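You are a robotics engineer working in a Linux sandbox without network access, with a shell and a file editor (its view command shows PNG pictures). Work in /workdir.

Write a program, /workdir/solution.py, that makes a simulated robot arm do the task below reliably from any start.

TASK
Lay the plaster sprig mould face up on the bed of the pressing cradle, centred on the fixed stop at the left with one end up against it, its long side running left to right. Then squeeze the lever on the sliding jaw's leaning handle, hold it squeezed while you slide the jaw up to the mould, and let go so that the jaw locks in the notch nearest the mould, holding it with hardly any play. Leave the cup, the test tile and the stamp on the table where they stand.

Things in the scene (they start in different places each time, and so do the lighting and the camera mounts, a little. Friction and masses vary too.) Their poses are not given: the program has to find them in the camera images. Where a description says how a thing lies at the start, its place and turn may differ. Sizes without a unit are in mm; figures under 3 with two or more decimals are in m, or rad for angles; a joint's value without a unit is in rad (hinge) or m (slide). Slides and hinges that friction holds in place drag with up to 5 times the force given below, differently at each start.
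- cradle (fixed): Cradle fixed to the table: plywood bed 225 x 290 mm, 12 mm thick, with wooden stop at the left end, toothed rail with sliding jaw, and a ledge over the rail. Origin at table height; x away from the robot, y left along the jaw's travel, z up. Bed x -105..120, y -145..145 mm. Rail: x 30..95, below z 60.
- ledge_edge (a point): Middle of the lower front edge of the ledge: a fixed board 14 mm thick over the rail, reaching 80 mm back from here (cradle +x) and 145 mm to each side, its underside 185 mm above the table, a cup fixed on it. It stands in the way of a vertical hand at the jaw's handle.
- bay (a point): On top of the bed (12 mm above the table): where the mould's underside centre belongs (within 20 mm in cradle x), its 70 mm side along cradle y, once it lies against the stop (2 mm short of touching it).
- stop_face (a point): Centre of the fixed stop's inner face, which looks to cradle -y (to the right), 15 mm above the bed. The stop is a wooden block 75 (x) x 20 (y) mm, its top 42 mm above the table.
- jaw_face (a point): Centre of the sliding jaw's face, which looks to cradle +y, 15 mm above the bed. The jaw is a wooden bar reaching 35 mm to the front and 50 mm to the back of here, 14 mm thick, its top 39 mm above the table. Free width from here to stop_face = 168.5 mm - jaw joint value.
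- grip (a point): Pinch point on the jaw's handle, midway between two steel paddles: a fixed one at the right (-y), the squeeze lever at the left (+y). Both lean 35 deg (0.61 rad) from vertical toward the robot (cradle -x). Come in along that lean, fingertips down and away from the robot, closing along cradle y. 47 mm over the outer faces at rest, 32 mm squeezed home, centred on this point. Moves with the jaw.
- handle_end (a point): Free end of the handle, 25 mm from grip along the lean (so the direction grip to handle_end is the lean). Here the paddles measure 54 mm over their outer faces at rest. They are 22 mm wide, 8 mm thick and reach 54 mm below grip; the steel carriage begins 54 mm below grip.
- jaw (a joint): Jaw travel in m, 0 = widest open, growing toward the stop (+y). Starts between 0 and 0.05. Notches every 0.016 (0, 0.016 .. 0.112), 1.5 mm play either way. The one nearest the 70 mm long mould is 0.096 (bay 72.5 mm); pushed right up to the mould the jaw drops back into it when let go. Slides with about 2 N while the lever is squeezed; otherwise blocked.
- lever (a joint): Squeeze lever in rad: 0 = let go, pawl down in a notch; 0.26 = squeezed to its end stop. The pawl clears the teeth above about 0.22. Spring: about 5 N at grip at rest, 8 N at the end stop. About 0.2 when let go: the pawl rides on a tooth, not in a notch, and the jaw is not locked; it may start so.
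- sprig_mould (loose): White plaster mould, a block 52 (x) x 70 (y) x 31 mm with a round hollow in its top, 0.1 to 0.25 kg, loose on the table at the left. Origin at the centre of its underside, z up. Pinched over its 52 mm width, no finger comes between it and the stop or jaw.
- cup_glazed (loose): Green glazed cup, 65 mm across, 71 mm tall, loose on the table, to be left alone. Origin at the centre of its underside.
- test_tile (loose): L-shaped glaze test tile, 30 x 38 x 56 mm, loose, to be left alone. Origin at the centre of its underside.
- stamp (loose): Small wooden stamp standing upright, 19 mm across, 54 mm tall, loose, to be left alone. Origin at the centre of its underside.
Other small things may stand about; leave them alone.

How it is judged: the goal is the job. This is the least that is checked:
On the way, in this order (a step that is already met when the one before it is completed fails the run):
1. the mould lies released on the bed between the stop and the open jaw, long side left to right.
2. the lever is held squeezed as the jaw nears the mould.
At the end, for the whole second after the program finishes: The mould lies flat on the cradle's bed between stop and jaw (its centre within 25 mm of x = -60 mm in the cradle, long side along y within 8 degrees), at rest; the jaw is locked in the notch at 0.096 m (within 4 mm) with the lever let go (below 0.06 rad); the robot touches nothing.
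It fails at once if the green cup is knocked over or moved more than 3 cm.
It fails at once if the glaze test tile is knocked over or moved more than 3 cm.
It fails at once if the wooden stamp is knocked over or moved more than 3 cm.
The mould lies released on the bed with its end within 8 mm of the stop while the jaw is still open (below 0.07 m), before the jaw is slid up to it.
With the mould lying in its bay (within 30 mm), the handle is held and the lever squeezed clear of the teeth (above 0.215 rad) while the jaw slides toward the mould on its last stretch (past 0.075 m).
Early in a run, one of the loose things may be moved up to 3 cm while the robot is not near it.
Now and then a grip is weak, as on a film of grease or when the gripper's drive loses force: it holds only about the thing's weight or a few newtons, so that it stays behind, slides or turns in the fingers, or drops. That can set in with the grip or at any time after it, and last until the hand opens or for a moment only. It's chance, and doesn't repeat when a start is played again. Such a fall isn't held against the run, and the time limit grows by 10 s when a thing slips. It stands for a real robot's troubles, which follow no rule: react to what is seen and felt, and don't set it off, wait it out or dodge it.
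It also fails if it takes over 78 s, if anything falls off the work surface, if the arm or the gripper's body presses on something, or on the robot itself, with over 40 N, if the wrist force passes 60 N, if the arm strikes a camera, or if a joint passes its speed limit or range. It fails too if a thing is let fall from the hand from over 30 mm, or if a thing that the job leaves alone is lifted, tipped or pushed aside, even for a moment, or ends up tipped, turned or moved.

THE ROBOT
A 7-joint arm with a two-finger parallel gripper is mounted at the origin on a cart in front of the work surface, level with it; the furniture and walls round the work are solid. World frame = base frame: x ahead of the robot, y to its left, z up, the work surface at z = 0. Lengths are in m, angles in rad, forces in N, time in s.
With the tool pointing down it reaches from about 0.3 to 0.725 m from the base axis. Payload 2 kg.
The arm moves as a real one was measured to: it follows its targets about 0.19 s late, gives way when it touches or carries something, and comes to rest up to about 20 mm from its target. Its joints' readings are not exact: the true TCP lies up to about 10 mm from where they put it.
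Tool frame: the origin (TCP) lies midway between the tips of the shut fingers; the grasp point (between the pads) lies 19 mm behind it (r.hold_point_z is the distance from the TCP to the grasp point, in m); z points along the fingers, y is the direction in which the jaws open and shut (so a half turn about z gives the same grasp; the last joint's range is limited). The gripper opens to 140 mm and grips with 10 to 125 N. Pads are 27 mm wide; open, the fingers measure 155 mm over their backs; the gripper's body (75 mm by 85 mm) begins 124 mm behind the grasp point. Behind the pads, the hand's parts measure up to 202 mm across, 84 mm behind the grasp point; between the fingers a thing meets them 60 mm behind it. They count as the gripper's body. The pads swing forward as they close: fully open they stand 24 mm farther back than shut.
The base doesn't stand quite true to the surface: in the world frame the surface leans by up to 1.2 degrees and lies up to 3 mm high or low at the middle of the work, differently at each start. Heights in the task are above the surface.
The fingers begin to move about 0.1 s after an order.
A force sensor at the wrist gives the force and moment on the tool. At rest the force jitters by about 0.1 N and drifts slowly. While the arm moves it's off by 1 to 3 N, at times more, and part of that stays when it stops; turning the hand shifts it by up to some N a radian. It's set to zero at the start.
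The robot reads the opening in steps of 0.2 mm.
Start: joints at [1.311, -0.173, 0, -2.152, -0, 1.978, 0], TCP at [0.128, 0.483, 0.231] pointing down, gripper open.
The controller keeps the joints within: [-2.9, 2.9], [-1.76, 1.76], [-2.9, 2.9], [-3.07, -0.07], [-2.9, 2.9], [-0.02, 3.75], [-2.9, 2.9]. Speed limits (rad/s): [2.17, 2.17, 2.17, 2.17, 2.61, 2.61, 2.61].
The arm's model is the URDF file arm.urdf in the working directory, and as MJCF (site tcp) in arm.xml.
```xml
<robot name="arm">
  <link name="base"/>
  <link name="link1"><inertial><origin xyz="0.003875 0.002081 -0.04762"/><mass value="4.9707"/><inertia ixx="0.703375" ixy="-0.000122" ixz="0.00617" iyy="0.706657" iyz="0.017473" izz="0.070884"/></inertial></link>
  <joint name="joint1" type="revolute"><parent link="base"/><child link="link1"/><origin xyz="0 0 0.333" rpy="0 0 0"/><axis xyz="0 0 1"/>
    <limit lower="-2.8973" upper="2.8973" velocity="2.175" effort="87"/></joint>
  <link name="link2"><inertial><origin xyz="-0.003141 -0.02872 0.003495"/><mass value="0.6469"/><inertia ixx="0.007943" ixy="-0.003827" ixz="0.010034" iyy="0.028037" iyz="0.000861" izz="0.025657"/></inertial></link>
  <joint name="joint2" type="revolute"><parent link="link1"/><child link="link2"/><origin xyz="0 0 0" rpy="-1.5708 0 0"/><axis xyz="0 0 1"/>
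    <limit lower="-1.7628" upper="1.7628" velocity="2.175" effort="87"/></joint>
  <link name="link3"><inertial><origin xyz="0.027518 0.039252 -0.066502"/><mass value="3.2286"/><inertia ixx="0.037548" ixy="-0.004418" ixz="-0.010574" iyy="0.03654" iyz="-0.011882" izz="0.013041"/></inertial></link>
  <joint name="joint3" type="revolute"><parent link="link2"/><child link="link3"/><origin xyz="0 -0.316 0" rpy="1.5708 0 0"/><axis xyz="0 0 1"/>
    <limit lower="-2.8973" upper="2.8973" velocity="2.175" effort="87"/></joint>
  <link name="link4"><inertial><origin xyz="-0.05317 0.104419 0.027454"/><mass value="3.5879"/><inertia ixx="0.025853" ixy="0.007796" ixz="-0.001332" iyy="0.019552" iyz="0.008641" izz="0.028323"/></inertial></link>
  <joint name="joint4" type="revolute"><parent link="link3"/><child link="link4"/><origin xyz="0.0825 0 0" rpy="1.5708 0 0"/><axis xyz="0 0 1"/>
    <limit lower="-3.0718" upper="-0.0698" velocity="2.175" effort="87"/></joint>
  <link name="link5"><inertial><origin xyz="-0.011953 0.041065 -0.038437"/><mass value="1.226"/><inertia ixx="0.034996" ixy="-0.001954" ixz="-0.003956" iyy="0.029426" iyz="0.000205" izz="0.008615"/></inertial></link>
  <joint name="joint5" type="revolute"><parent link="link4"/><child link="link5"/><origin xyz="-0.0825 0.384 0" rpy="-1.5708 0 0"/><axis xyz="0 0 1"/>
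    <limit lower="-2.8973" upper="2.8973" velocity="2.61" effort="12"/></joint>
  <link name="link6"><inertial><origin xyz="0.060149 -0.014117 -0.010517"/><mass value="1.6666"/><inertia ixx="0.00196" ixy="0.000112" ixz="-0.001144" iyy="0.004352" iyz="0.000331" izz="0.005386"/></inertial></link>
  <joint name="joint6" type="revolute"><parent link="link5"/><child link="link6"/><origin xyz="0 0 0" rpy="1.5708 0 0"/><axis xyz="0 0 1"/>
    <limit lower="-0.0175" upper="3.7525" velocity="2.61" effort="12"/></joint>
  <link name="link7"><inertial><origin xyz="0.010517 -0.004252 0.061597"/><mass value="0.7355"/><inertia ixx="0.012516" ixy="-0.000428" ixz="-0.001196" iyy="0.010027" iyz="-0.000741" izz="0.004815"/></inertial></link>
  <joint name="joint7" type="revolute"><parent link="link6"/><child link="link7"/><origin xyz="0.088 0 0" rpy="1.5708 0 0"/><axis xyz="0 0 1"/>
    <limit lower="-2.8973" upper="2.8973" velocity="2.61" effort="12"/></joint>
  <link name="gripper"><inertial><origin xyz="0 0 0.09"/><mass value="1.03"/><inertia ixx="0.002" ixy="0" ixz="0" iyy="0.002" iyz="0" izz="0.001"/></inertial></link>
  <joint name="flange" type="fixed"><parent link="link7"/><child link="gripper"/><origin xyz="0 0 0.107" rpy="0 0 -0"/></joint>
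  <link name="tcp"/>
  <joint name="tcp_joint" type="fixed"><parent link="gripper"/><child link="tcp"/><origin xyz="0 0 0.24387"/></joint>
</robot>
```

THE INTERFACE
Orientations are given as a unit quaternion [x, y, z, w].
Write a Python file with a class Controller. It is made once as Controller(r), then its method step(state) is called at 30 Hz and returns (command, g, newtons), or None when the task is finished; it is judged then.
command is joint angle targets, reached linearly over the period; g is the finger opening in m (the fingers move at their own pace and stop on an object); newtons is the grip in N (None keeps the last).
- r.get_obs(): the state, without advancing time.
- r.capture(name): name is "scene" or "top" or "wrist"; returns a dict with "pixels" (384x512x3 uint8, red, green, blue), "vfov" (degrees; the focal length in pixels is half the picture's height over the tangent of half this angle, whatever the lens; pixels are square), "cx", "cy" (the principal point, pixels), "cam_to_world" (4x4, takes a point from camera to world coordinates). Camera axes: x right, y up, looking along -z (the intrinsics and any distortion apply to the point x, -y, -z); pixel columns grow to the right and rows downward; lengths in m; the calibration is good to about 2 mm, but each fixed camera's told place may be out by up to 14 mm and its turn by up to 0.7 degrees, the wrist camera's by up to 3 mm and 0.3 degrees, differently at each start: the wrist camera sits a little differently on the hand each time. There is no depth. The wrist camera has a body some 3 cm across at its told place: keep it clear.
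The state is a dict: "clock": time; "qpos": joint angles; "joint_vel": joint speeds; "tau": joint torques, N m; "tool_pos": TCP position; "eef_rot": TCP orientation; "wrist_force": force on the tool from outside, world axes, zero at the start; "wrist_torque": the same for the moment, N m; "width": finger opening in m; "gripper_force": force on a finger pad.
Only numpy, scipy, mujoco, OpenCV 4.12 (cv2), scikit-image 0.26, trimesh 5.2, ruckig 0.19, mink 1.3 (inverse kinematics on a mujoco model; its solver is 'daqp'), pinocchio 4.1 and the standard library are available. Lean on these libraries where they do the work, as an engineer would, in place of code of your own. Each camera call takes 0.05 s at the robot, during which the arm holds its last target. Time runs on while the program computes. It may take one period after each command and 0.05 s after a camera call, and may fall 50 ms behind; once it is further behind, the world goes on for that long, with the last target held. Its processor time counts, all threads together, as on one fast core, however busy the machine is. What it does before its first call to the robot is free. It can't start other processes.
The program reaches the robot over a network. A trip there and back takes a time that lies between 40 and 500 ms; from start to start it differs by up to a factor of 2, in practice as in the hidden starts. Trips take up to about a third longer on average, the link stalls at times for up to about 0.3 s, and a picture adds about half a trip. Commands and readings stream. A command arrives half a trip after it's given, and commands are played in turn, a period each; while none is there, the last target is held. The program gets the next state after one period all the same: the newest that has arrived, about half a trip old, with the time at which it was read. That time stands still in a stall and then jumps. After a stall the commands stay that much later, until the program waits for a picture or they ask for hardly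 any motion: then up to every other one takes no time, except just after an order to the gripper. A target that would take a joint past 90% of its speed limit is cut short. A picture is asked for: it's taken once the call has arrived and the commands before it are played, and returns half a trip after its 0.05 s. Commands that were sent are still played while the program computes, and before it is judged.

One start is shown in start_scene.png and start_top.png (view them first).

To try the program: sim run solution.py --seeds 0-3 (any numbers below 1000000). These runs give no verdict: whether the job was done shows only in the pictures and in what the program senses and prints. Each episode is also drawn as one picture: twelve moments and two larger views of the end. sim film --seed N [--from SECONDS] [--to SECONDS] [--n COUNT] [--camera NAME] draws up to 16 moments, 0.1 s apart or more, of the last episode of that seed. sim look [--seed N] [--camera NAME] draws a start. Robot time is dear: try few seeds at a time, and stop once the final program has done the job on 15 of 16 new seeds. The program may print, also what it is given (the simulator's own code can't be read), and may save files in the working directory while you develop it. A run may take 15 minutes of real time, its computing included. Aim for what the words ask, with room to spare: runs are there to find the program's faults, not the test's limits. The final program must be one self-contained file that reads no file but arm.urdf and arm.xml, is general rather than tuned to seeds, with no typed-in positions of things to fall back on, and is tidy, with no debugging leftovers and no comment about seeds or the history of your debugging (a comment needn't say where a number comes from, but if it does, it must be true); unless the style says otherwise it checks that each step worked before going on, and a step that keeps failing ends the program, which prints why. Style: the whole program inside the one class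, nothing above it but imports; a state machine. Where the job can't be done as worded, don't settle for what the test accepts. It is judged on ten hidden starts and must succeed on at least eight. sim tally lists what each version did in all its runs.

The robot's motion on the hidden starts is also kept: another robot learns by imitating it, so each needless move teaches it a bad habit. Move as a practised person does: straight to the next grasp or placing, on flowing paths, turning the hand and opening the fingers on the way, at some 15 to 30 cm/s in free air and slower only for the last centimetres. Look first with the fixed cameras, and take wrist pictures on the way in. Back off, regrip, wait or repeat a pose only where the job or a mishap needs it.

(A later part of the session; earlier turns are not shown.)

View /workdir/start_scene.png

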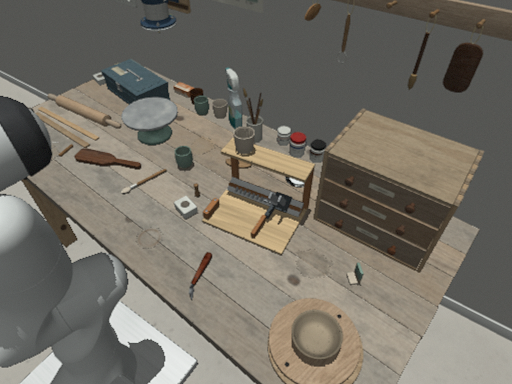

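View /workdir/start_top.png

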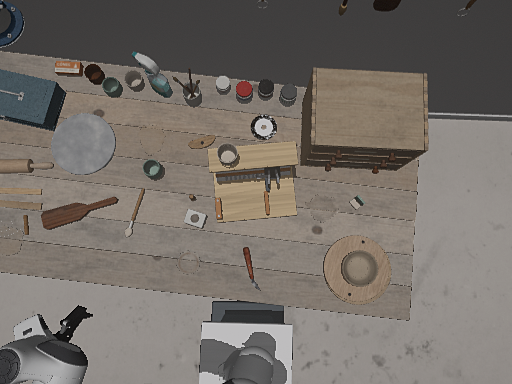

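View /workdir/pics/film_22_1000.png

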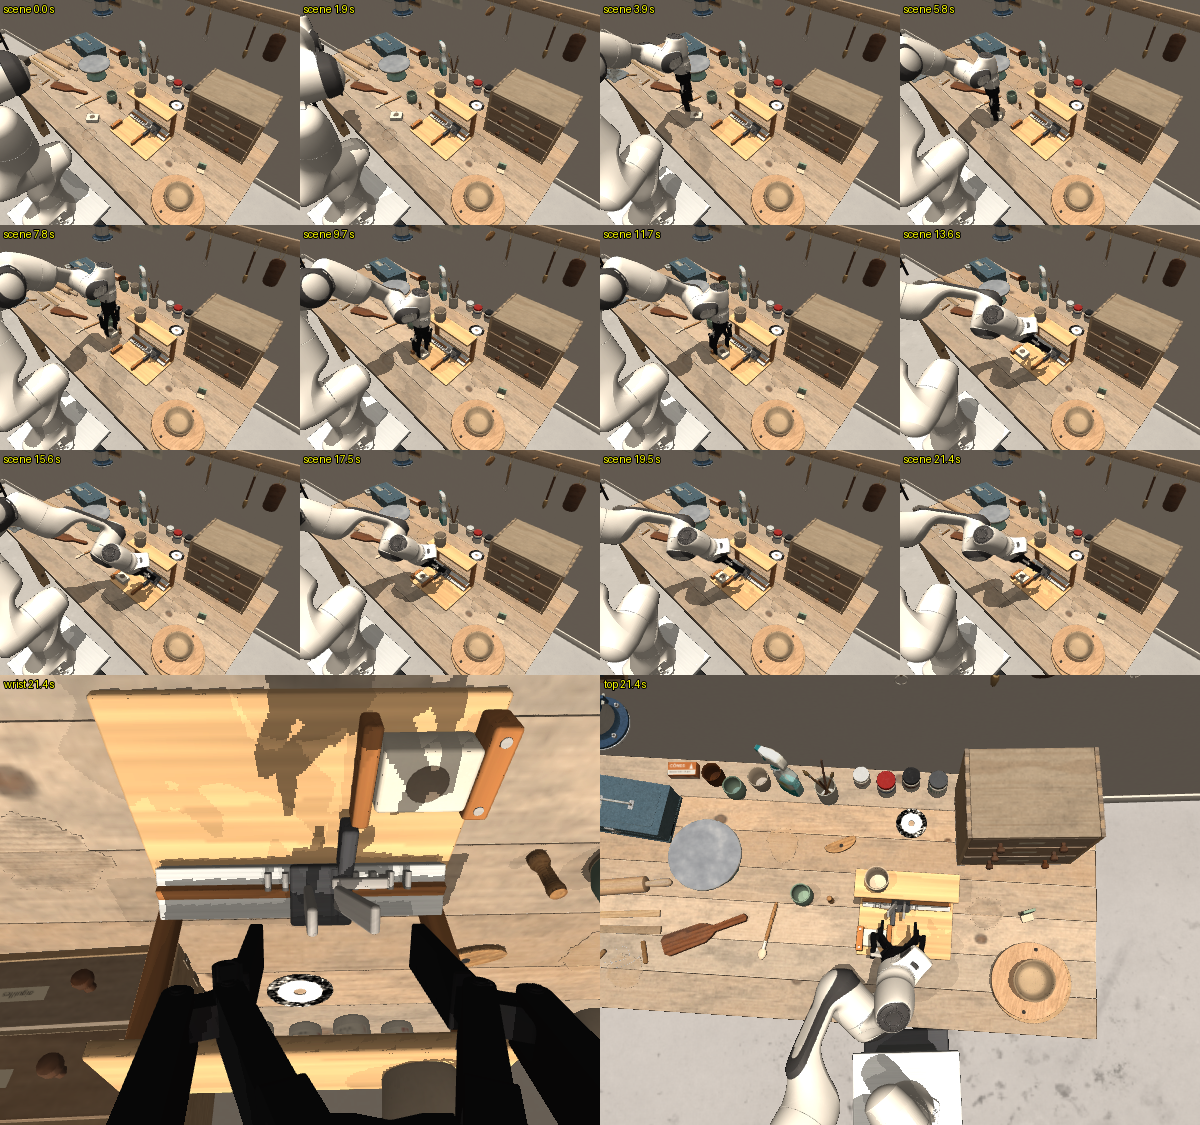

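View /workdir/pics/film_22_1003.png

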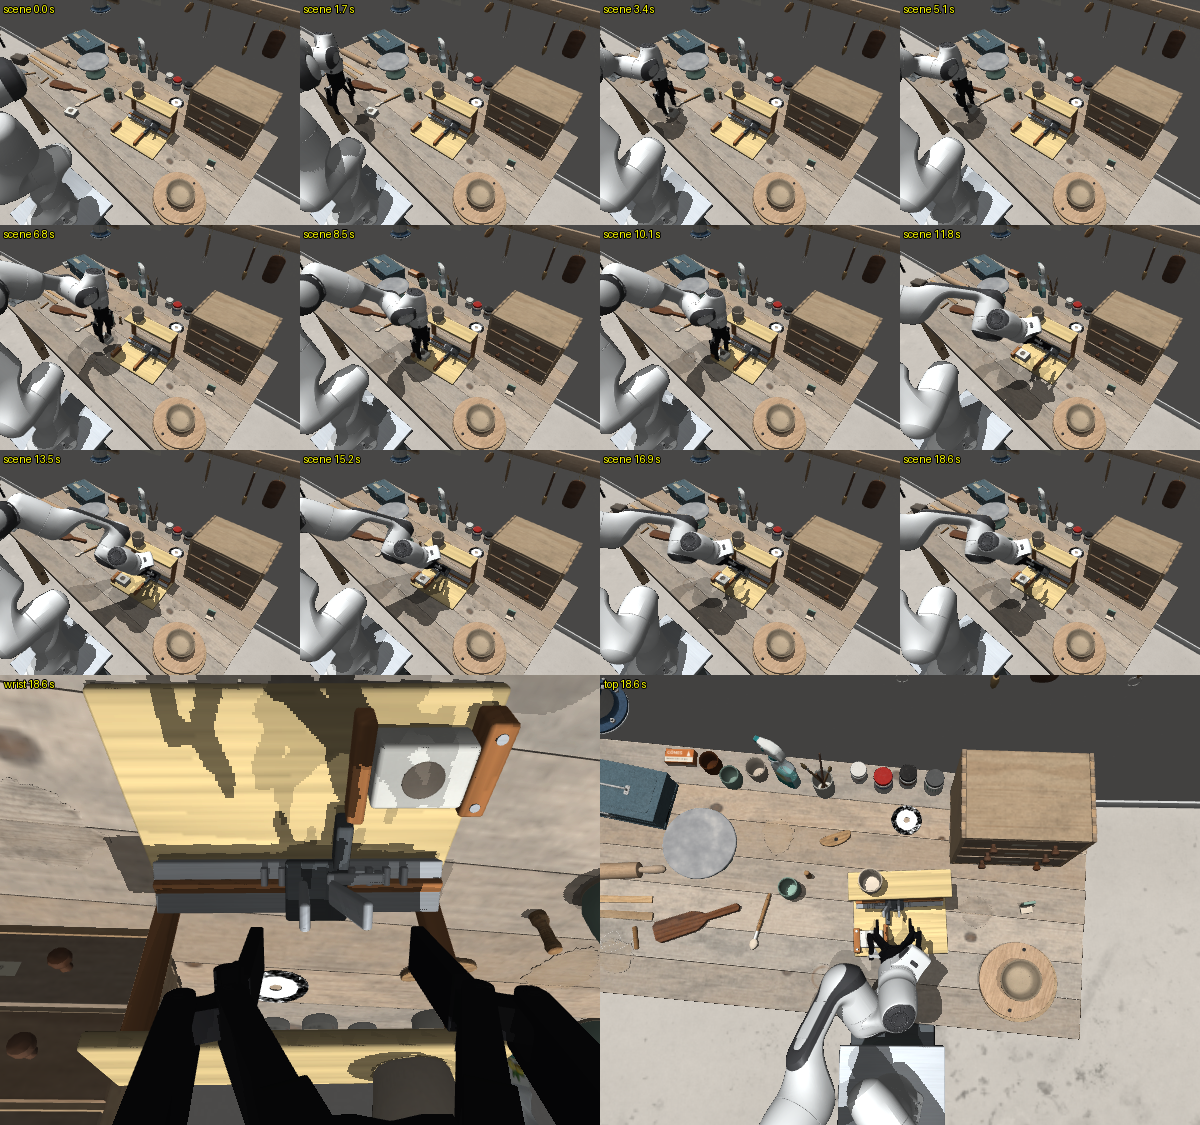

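```bash
cd /workdir && sim run solution.py --seeds 1004-1007
```

```text
seed 1004: ran (19.65 s, 0.16 s of it while the program computed)
  peaks (forces smoothed over 0.04 s; joint_speed as a share of its limit): {'wrist_N': 14.96, 'joint_speed': 0.68}
  printed:
     12.0 s  inspect: mould +3.6 mm off centre, 0.3 mm from the stop, -0.4 deg askew; jaw at 32.8 mm, pawl in a notch
     18.2 s  inspect: mould +4.3 mm off centre, 0.2 mm from the stop, +0.3 deg askew; jaw at 94.5 mm, pawl in a notch
     18.2 s  inspect: mould clamped
seed 1005: ran (18.77 s, 0.11 s of it while the program computed)
  peaks (forces smoothed over 0.04 s; joint_speed as a share of its limit): {'wrist_N': 14.15, 'joint_speed': 0.68}
  printed:
     11.3 s  inspect: mould +2.0 mm off centre, 0.3 mm from the stop, +0.4 deg askew; jaw at 36.4 mm, pawl on a tooth
     17.4 s  inspect: mould +2.0 mm off centre, 0.2 mm from the stop, -0.2 deg askew; jaw at 96.2 mm, pawl in a notch
     17.4 s  inspect: mould clamped
seed 1006: ran (19.03 s, 0.08 s of it while the program computed)
  peaks (forces smoothed over 0.04 s; joint_speed as a share of its limit): {'wrist_N': 17.23, 'joint_speed': 0.63}
  printed:
     11.3 s  inspect: mould +8.9 mm off centre, 1.1 mm from the stop, +0.5 deg askew; jaw at 29.7 mm, pawl in a notch
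     17.7 s  inspect: mould +8.9 mm off centre, 0.7 mm from the stop, -0.3 deg askew; jaw at 93.3 mm, pawl in a notch
     17.7 s  inspect: mould clamped
seed 1007: ran (20.18 s, 0.12 s of it while the program computed)
  peaks (forces smoothed over 0.04 s; joint_speed as a share of its limit): {'wrist_N': 13.39, 'joint_speed': 0.69}
  printed:
     12.2 s  inspect: mould +1.4 mm off centre, 0.3 mm from the stop, +0.2 deg askew; jaw at 30.4 mm, pawl in a notch
     18.8 s  inspect: mould +1.7 mm off centre, -0.5 mm from the stop, +0.1 deg askew; jaw at 97.2 mm, pawl in a notch
     18.8 s  inspect: mould clamped
seed 1004 drawn, picture: /workdir/pics/film_26_1004.png
seed 1005 drawn, picture: /workdir/pics/film_26_1005.png
seed 1006 drawn, picture: /workdir/pics/film_26_1006.png
seed 1007 drawn, picture: /workdir/pics/film_26_1007.png
4 run
```

View /workdir/pics/film_26_1006.png

```bash
cd /workdir && sim film --seed 1006 --from 6 --to 10 --n 12 --camera wrist
```

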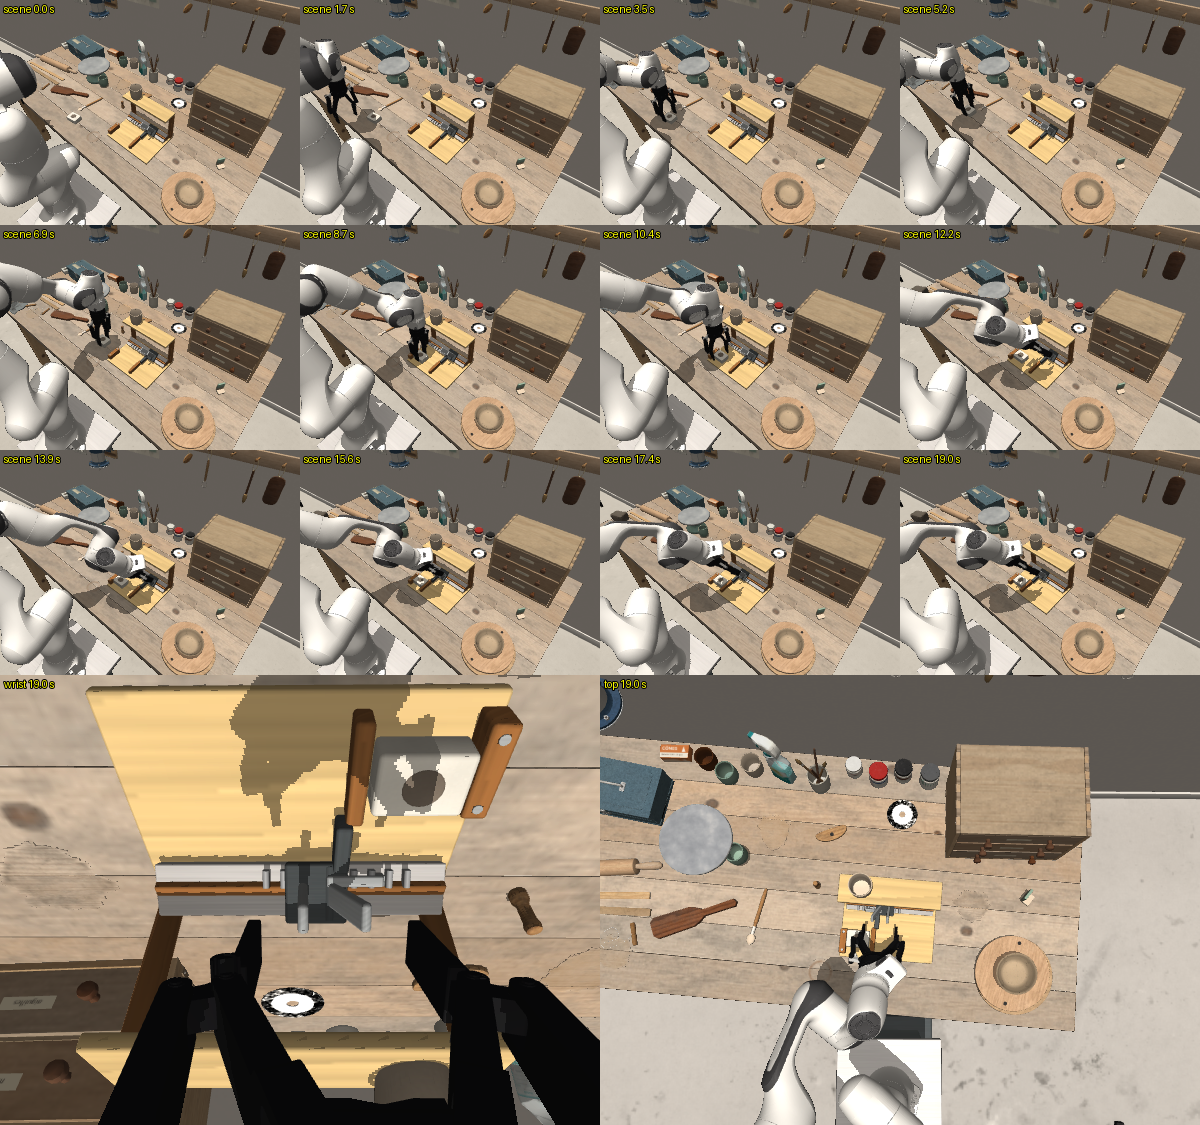

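```text
picture: /workdir/pics/part_3_1006.png
```

View /workdir/pics/part_3_1006.png

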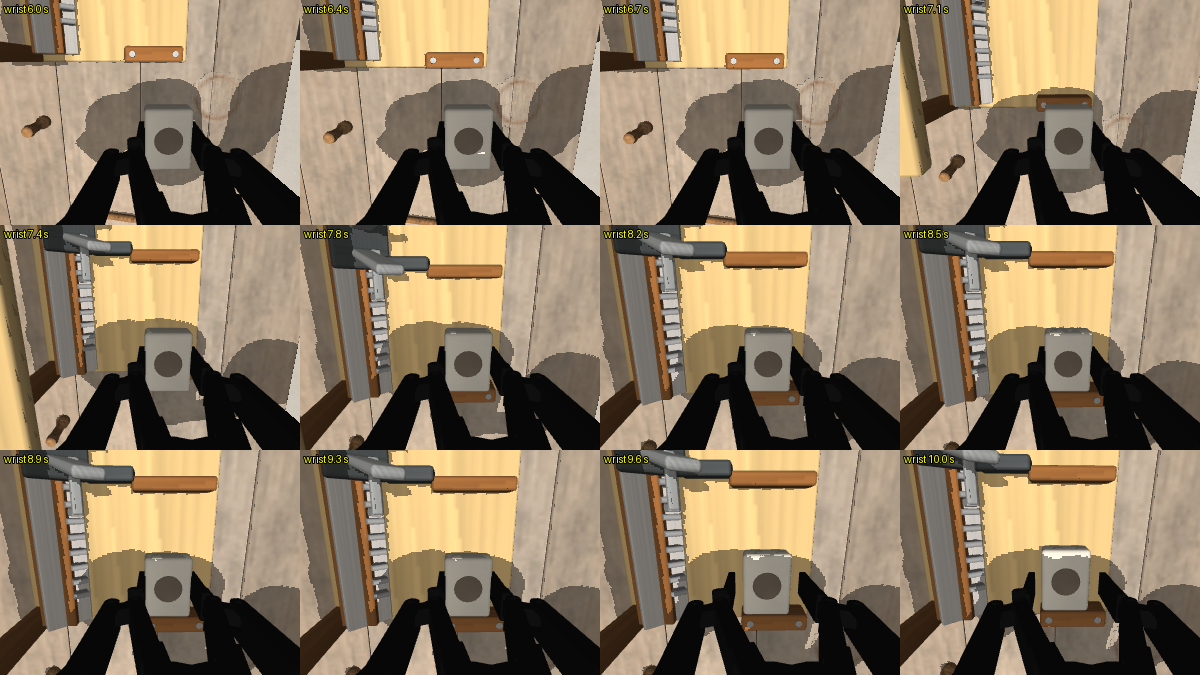

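```bash
cd /workdir && for s in 120 136 84 94; do sim run solution.py --seeds $s; done
```

```text
seed 120: ran (19.93 s)
  peaks (forces smoothed over 0.04 s; joint_speed as a share of its limit): {'wrist_N': 13.76, 'joint_speed': 0.69}
  printed:
     12.3 s  inspect: mould +0.6 mm off centre, 0.2 mm from the stop, -0.7 deg askew; jaw at 33.2 mm, pawl in a notch
     18.5 s  inspect: mould +0.7 mm off centre, 0.1 mm from the stop, -0.0 deg askew; jaw at 94.2 mm, pawl in a notch
     18.5 s  inspect: mould clamped
seed 120 drawn, picture: /workdir/pics/film_27_120.png
1 run
seed 136: ran (19.66 s, 0.05 s of it while the program computed)
  peaks (forces smoothed over 0.04 s; joint_speed as a share of its limit): {'wrist_N': 13.46, 'joint_speed': 0.68}
  printed:
     12.0 s  inspect: mould +0.9 mm off centre, 0.7 mm from the stop, +0.3 deg askew; jaw at 36.6 mm, pawl on a tooth
     18.3 s  inspect: mould +1.3 mm off centre, 0.3 mm from the stop, -0.2 deg askew; jaw at 96.1 mm, pawl in a notch
     18.3 s  inspect: mould clamped
seed 136 drawn, picture: /workdir/pics/film_28_136.png
1 run
seed 84: ran (21.13 s, 0.05 s of it while the program computed)
  peaks (forces smoothed over 0.04 s; joint_speed as a share of its limit): {'wrist_N': 13.45, 'joint_speed': 0.68}
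  printed:
     12.8 s  inspect: mould +1.0 mm off centre, 0.5 mm from the stop, -0.2 deg askew; jaw at 13.8 mm, pawl in a notch
     19.7 s  inspect: mould +1.5 mm off centre, -0.0 mm from the stop, +0.1 deg askew; jaw at 96.4 mm, pawl in a notch
     19.7 s  inspect: mould clamped
seed 84 drawn, picture: /workdir/pics/film_29_84.png
1 run
seed 94: ran (19.95 s, 0.05 s of it while the program computed)
  peaks (forces smoothed over 0.04 s; joint_speed as a share of its limit): {'wrist_N': 13.0, 'joint_speed': 0.68}
  printed:
     12.1 s  inspect: mould +1.9 mm off centre, 0.0 mm from the stop, -0.0 deg askew; jaw at 14.8 mm, pawl in a notch
     18.6 s  inspect: mould +1.9 mm off centre, 0.4 mm from the stop, -0.1 deg askew; jaw at 93.8 mm, pawl in a notch
     18.6 s  inspect: mould clamped
seed 94 drawn, picture: /workdir/pics/film_30_94.png
1 run
```

```bash
cd /workdir && sim run solution.py --seeds 1008-1011; sim tally | tail -3
```

View /workdir/pics/film_27_120.png

```text
seed 1008: ran (20.47 s, 0.08 s of it while the program computed)
  peaks (forces smoothed over 0.04 s; joint_speed as a share of its limit): {'wrist_N': 14.46, 'joint_speed': 0.63}
  printed:
     12.8 s  inspect: mould +2.8 mm off centre, -0.2 mm from the stop, +0.1 deg askew; jaw at 48.0 mm, pawl in a notch
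     19.0 s  inspect: mould +2.7 mm off centre, 0.1 mm from the stop, -0.1 deg askew; jaw at 94.3 mm, pawl in a notch
     19.0 s  inspect: mould clamped
seed 1009: ran (19.87 s, 0.09 s of it while the program computed)
  peaks (forces smoothed over 0.04 s; joint_speed as a share of its limit): {'wrist_N': 15.19, 'joint_speed': 0.68}
  printed:
     11.8 s  inspect: mould +0.9 mm off centre, 0.7 mm from the stop, -0.0 deg askew; jaw at 35.9 mm, pawl on a tooth
     18.4 s  inspect: mould +1.0 mm off centre, 0.3 mm from the stop, -0.2 deg askew; jaw at 96.3 mm, pawl in a notch
     18.4 s  inspect: mould clamped
seed 1010: ran (19.23 s, 0.08 s of it while the program computed)
  peaks (forces smoothed over 0.04 s; joint_speed as a share of its limit): {'wrist_N': 21.65, 'joint_speed': 0.64}
  printed:
     11.7 s  inspect: mould +1.8 mm off centre, 0.3 mm from the stop, +0.3 deg askew; jaw at 37.1 mm, pawl on a tooth
     17.8 s  inspect: mould +1.5 mm off centre, 0.5 mm from the stop, -0.0 deg askew; jaw at 94.6 mm, pawl in a notch
     17.8 s  inspect: mould clamped
seed 1011: ran (19.94 s, 0.07 s of it while the program computed)
  peaks (forces smoothed over 0.04 s; joint_speed as a share of its limit): {'wrist_N': 15.46, 'joint_speed': 0.59}
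  printed:
     12.1 s  inspect: mould +2.0 mm off centre, 0.5 mm from the stop, +0.0 deg askew; jaw at -2.3 mm, pawl in a notch
     18.6 s  inspect: mould +2.3 mm off centre, 0.7 mm from the stop, +0.7 deg askew; jaw at 93.8 mm, pawl in a notch
     18.6 s  inspect: mould clamped
seed 1008 drawn, picture: /workdir/pics/film_34_1008.png
seed 1009 drawn, picture: /workdir/pics/film_34_1009.png
seed 1010 drawn, picture: /workdir/pics/film_34_1010.png
seed 1011 drawn, picture: /workdir/pics/film_34_1011.png
4 run
version 11, dev/inj_a.py: 1 runs, on seeds 5; peak wrist force 14 N, highest fall 43 mm, largest shift of a thing to be left alone 0 mm
version 12, dev/inj_b.py: 2 runs, on seeds 6-7; peak wrist force 14 N, highest fall 19 mm, largest shift of a thing to be left alone 0 mm
version 13, solution.py as it stands: 16 runs, on seeds 84,94,120,136,1000-1011; peak wrist force 22 N, highest fall 0 mm, largest shift of a thing to be left alone 0 mm
```

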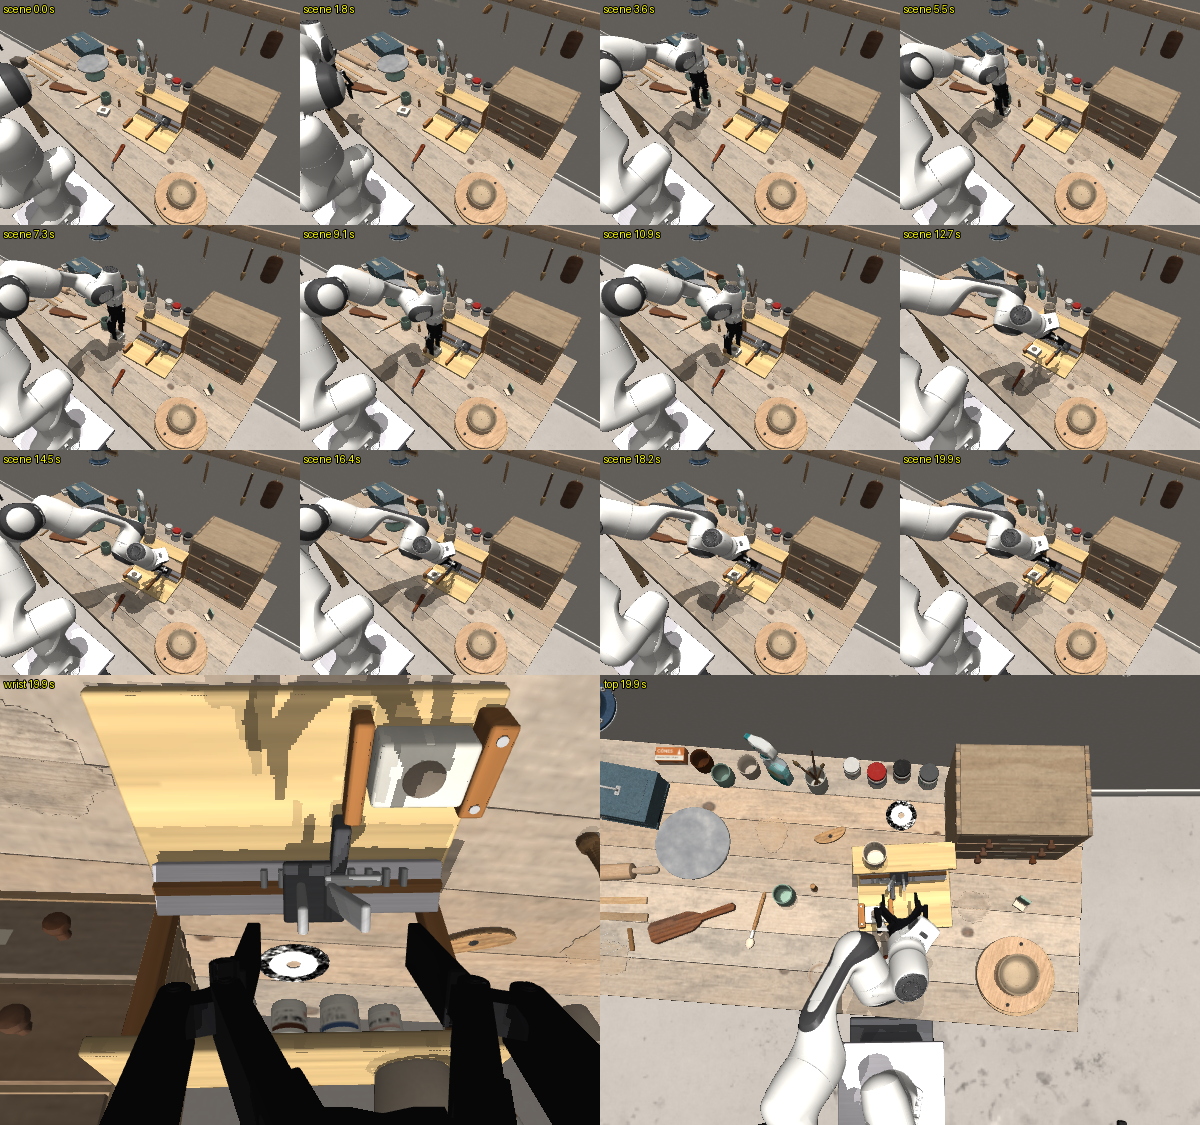

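```bash
cd /workdir && python - <<'E'
import cv2,glob,numpy as np,re
t=[]
for s in [*range(1000,1012),84,94,120,136]:
    f=sorted(glob.glob(f'pics/film_*_{s}.png'))[-1]
    im=cv2.imread(f)[680:960,240:560].copy()
    cv2.putText(im,str(s),(4,20),0,0.6,(255,0,0),2); t.append(im)
cv2.imwrite('dev/ends.png',np.vstack([np.hstack(t[i:i+4]) for i in range(0,16,4)]))
E
grep -n -i "seed\|debug\|open(" solution.py; wc -l solution.py
```

View /workdir/dev/ends.png

```text
575:    def solve_ik(self, pose, seed, extra=(), steps=5):
576:        self.ik_state.update(seed)
594:        seed = np.array([bearing + 1.3, elbow, -1.3, -2.4, 1.4 * elbow, 2.4, wrist])
595:        return self.solve_ik(pose, self.solve_ik(pose, seed, [self.ik_elbow], steps=12), steps=2)
980 solution.py
```

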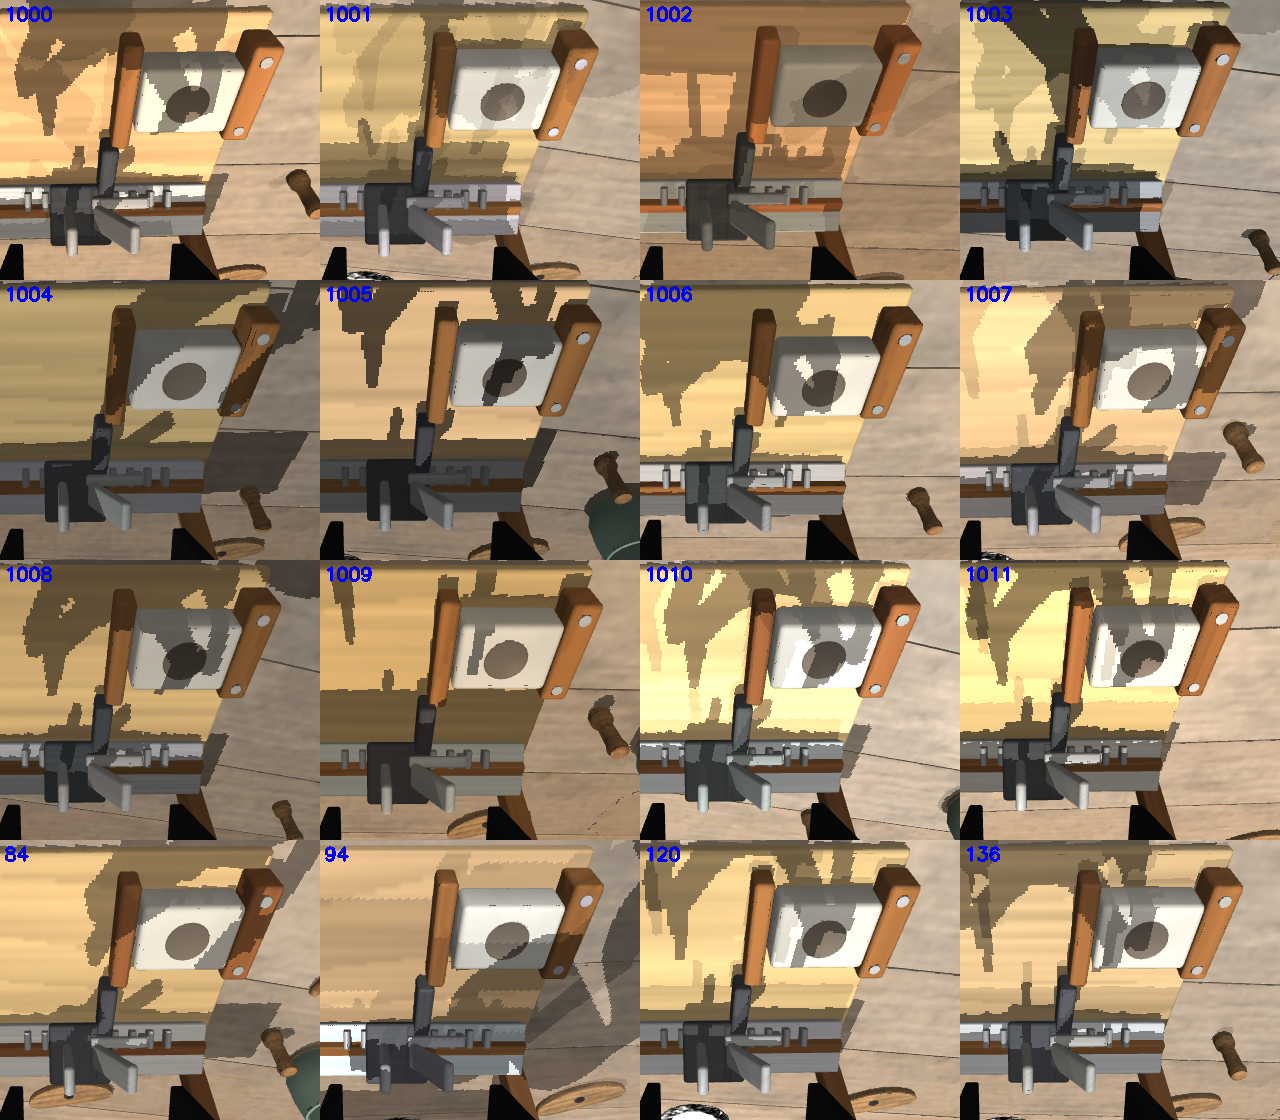

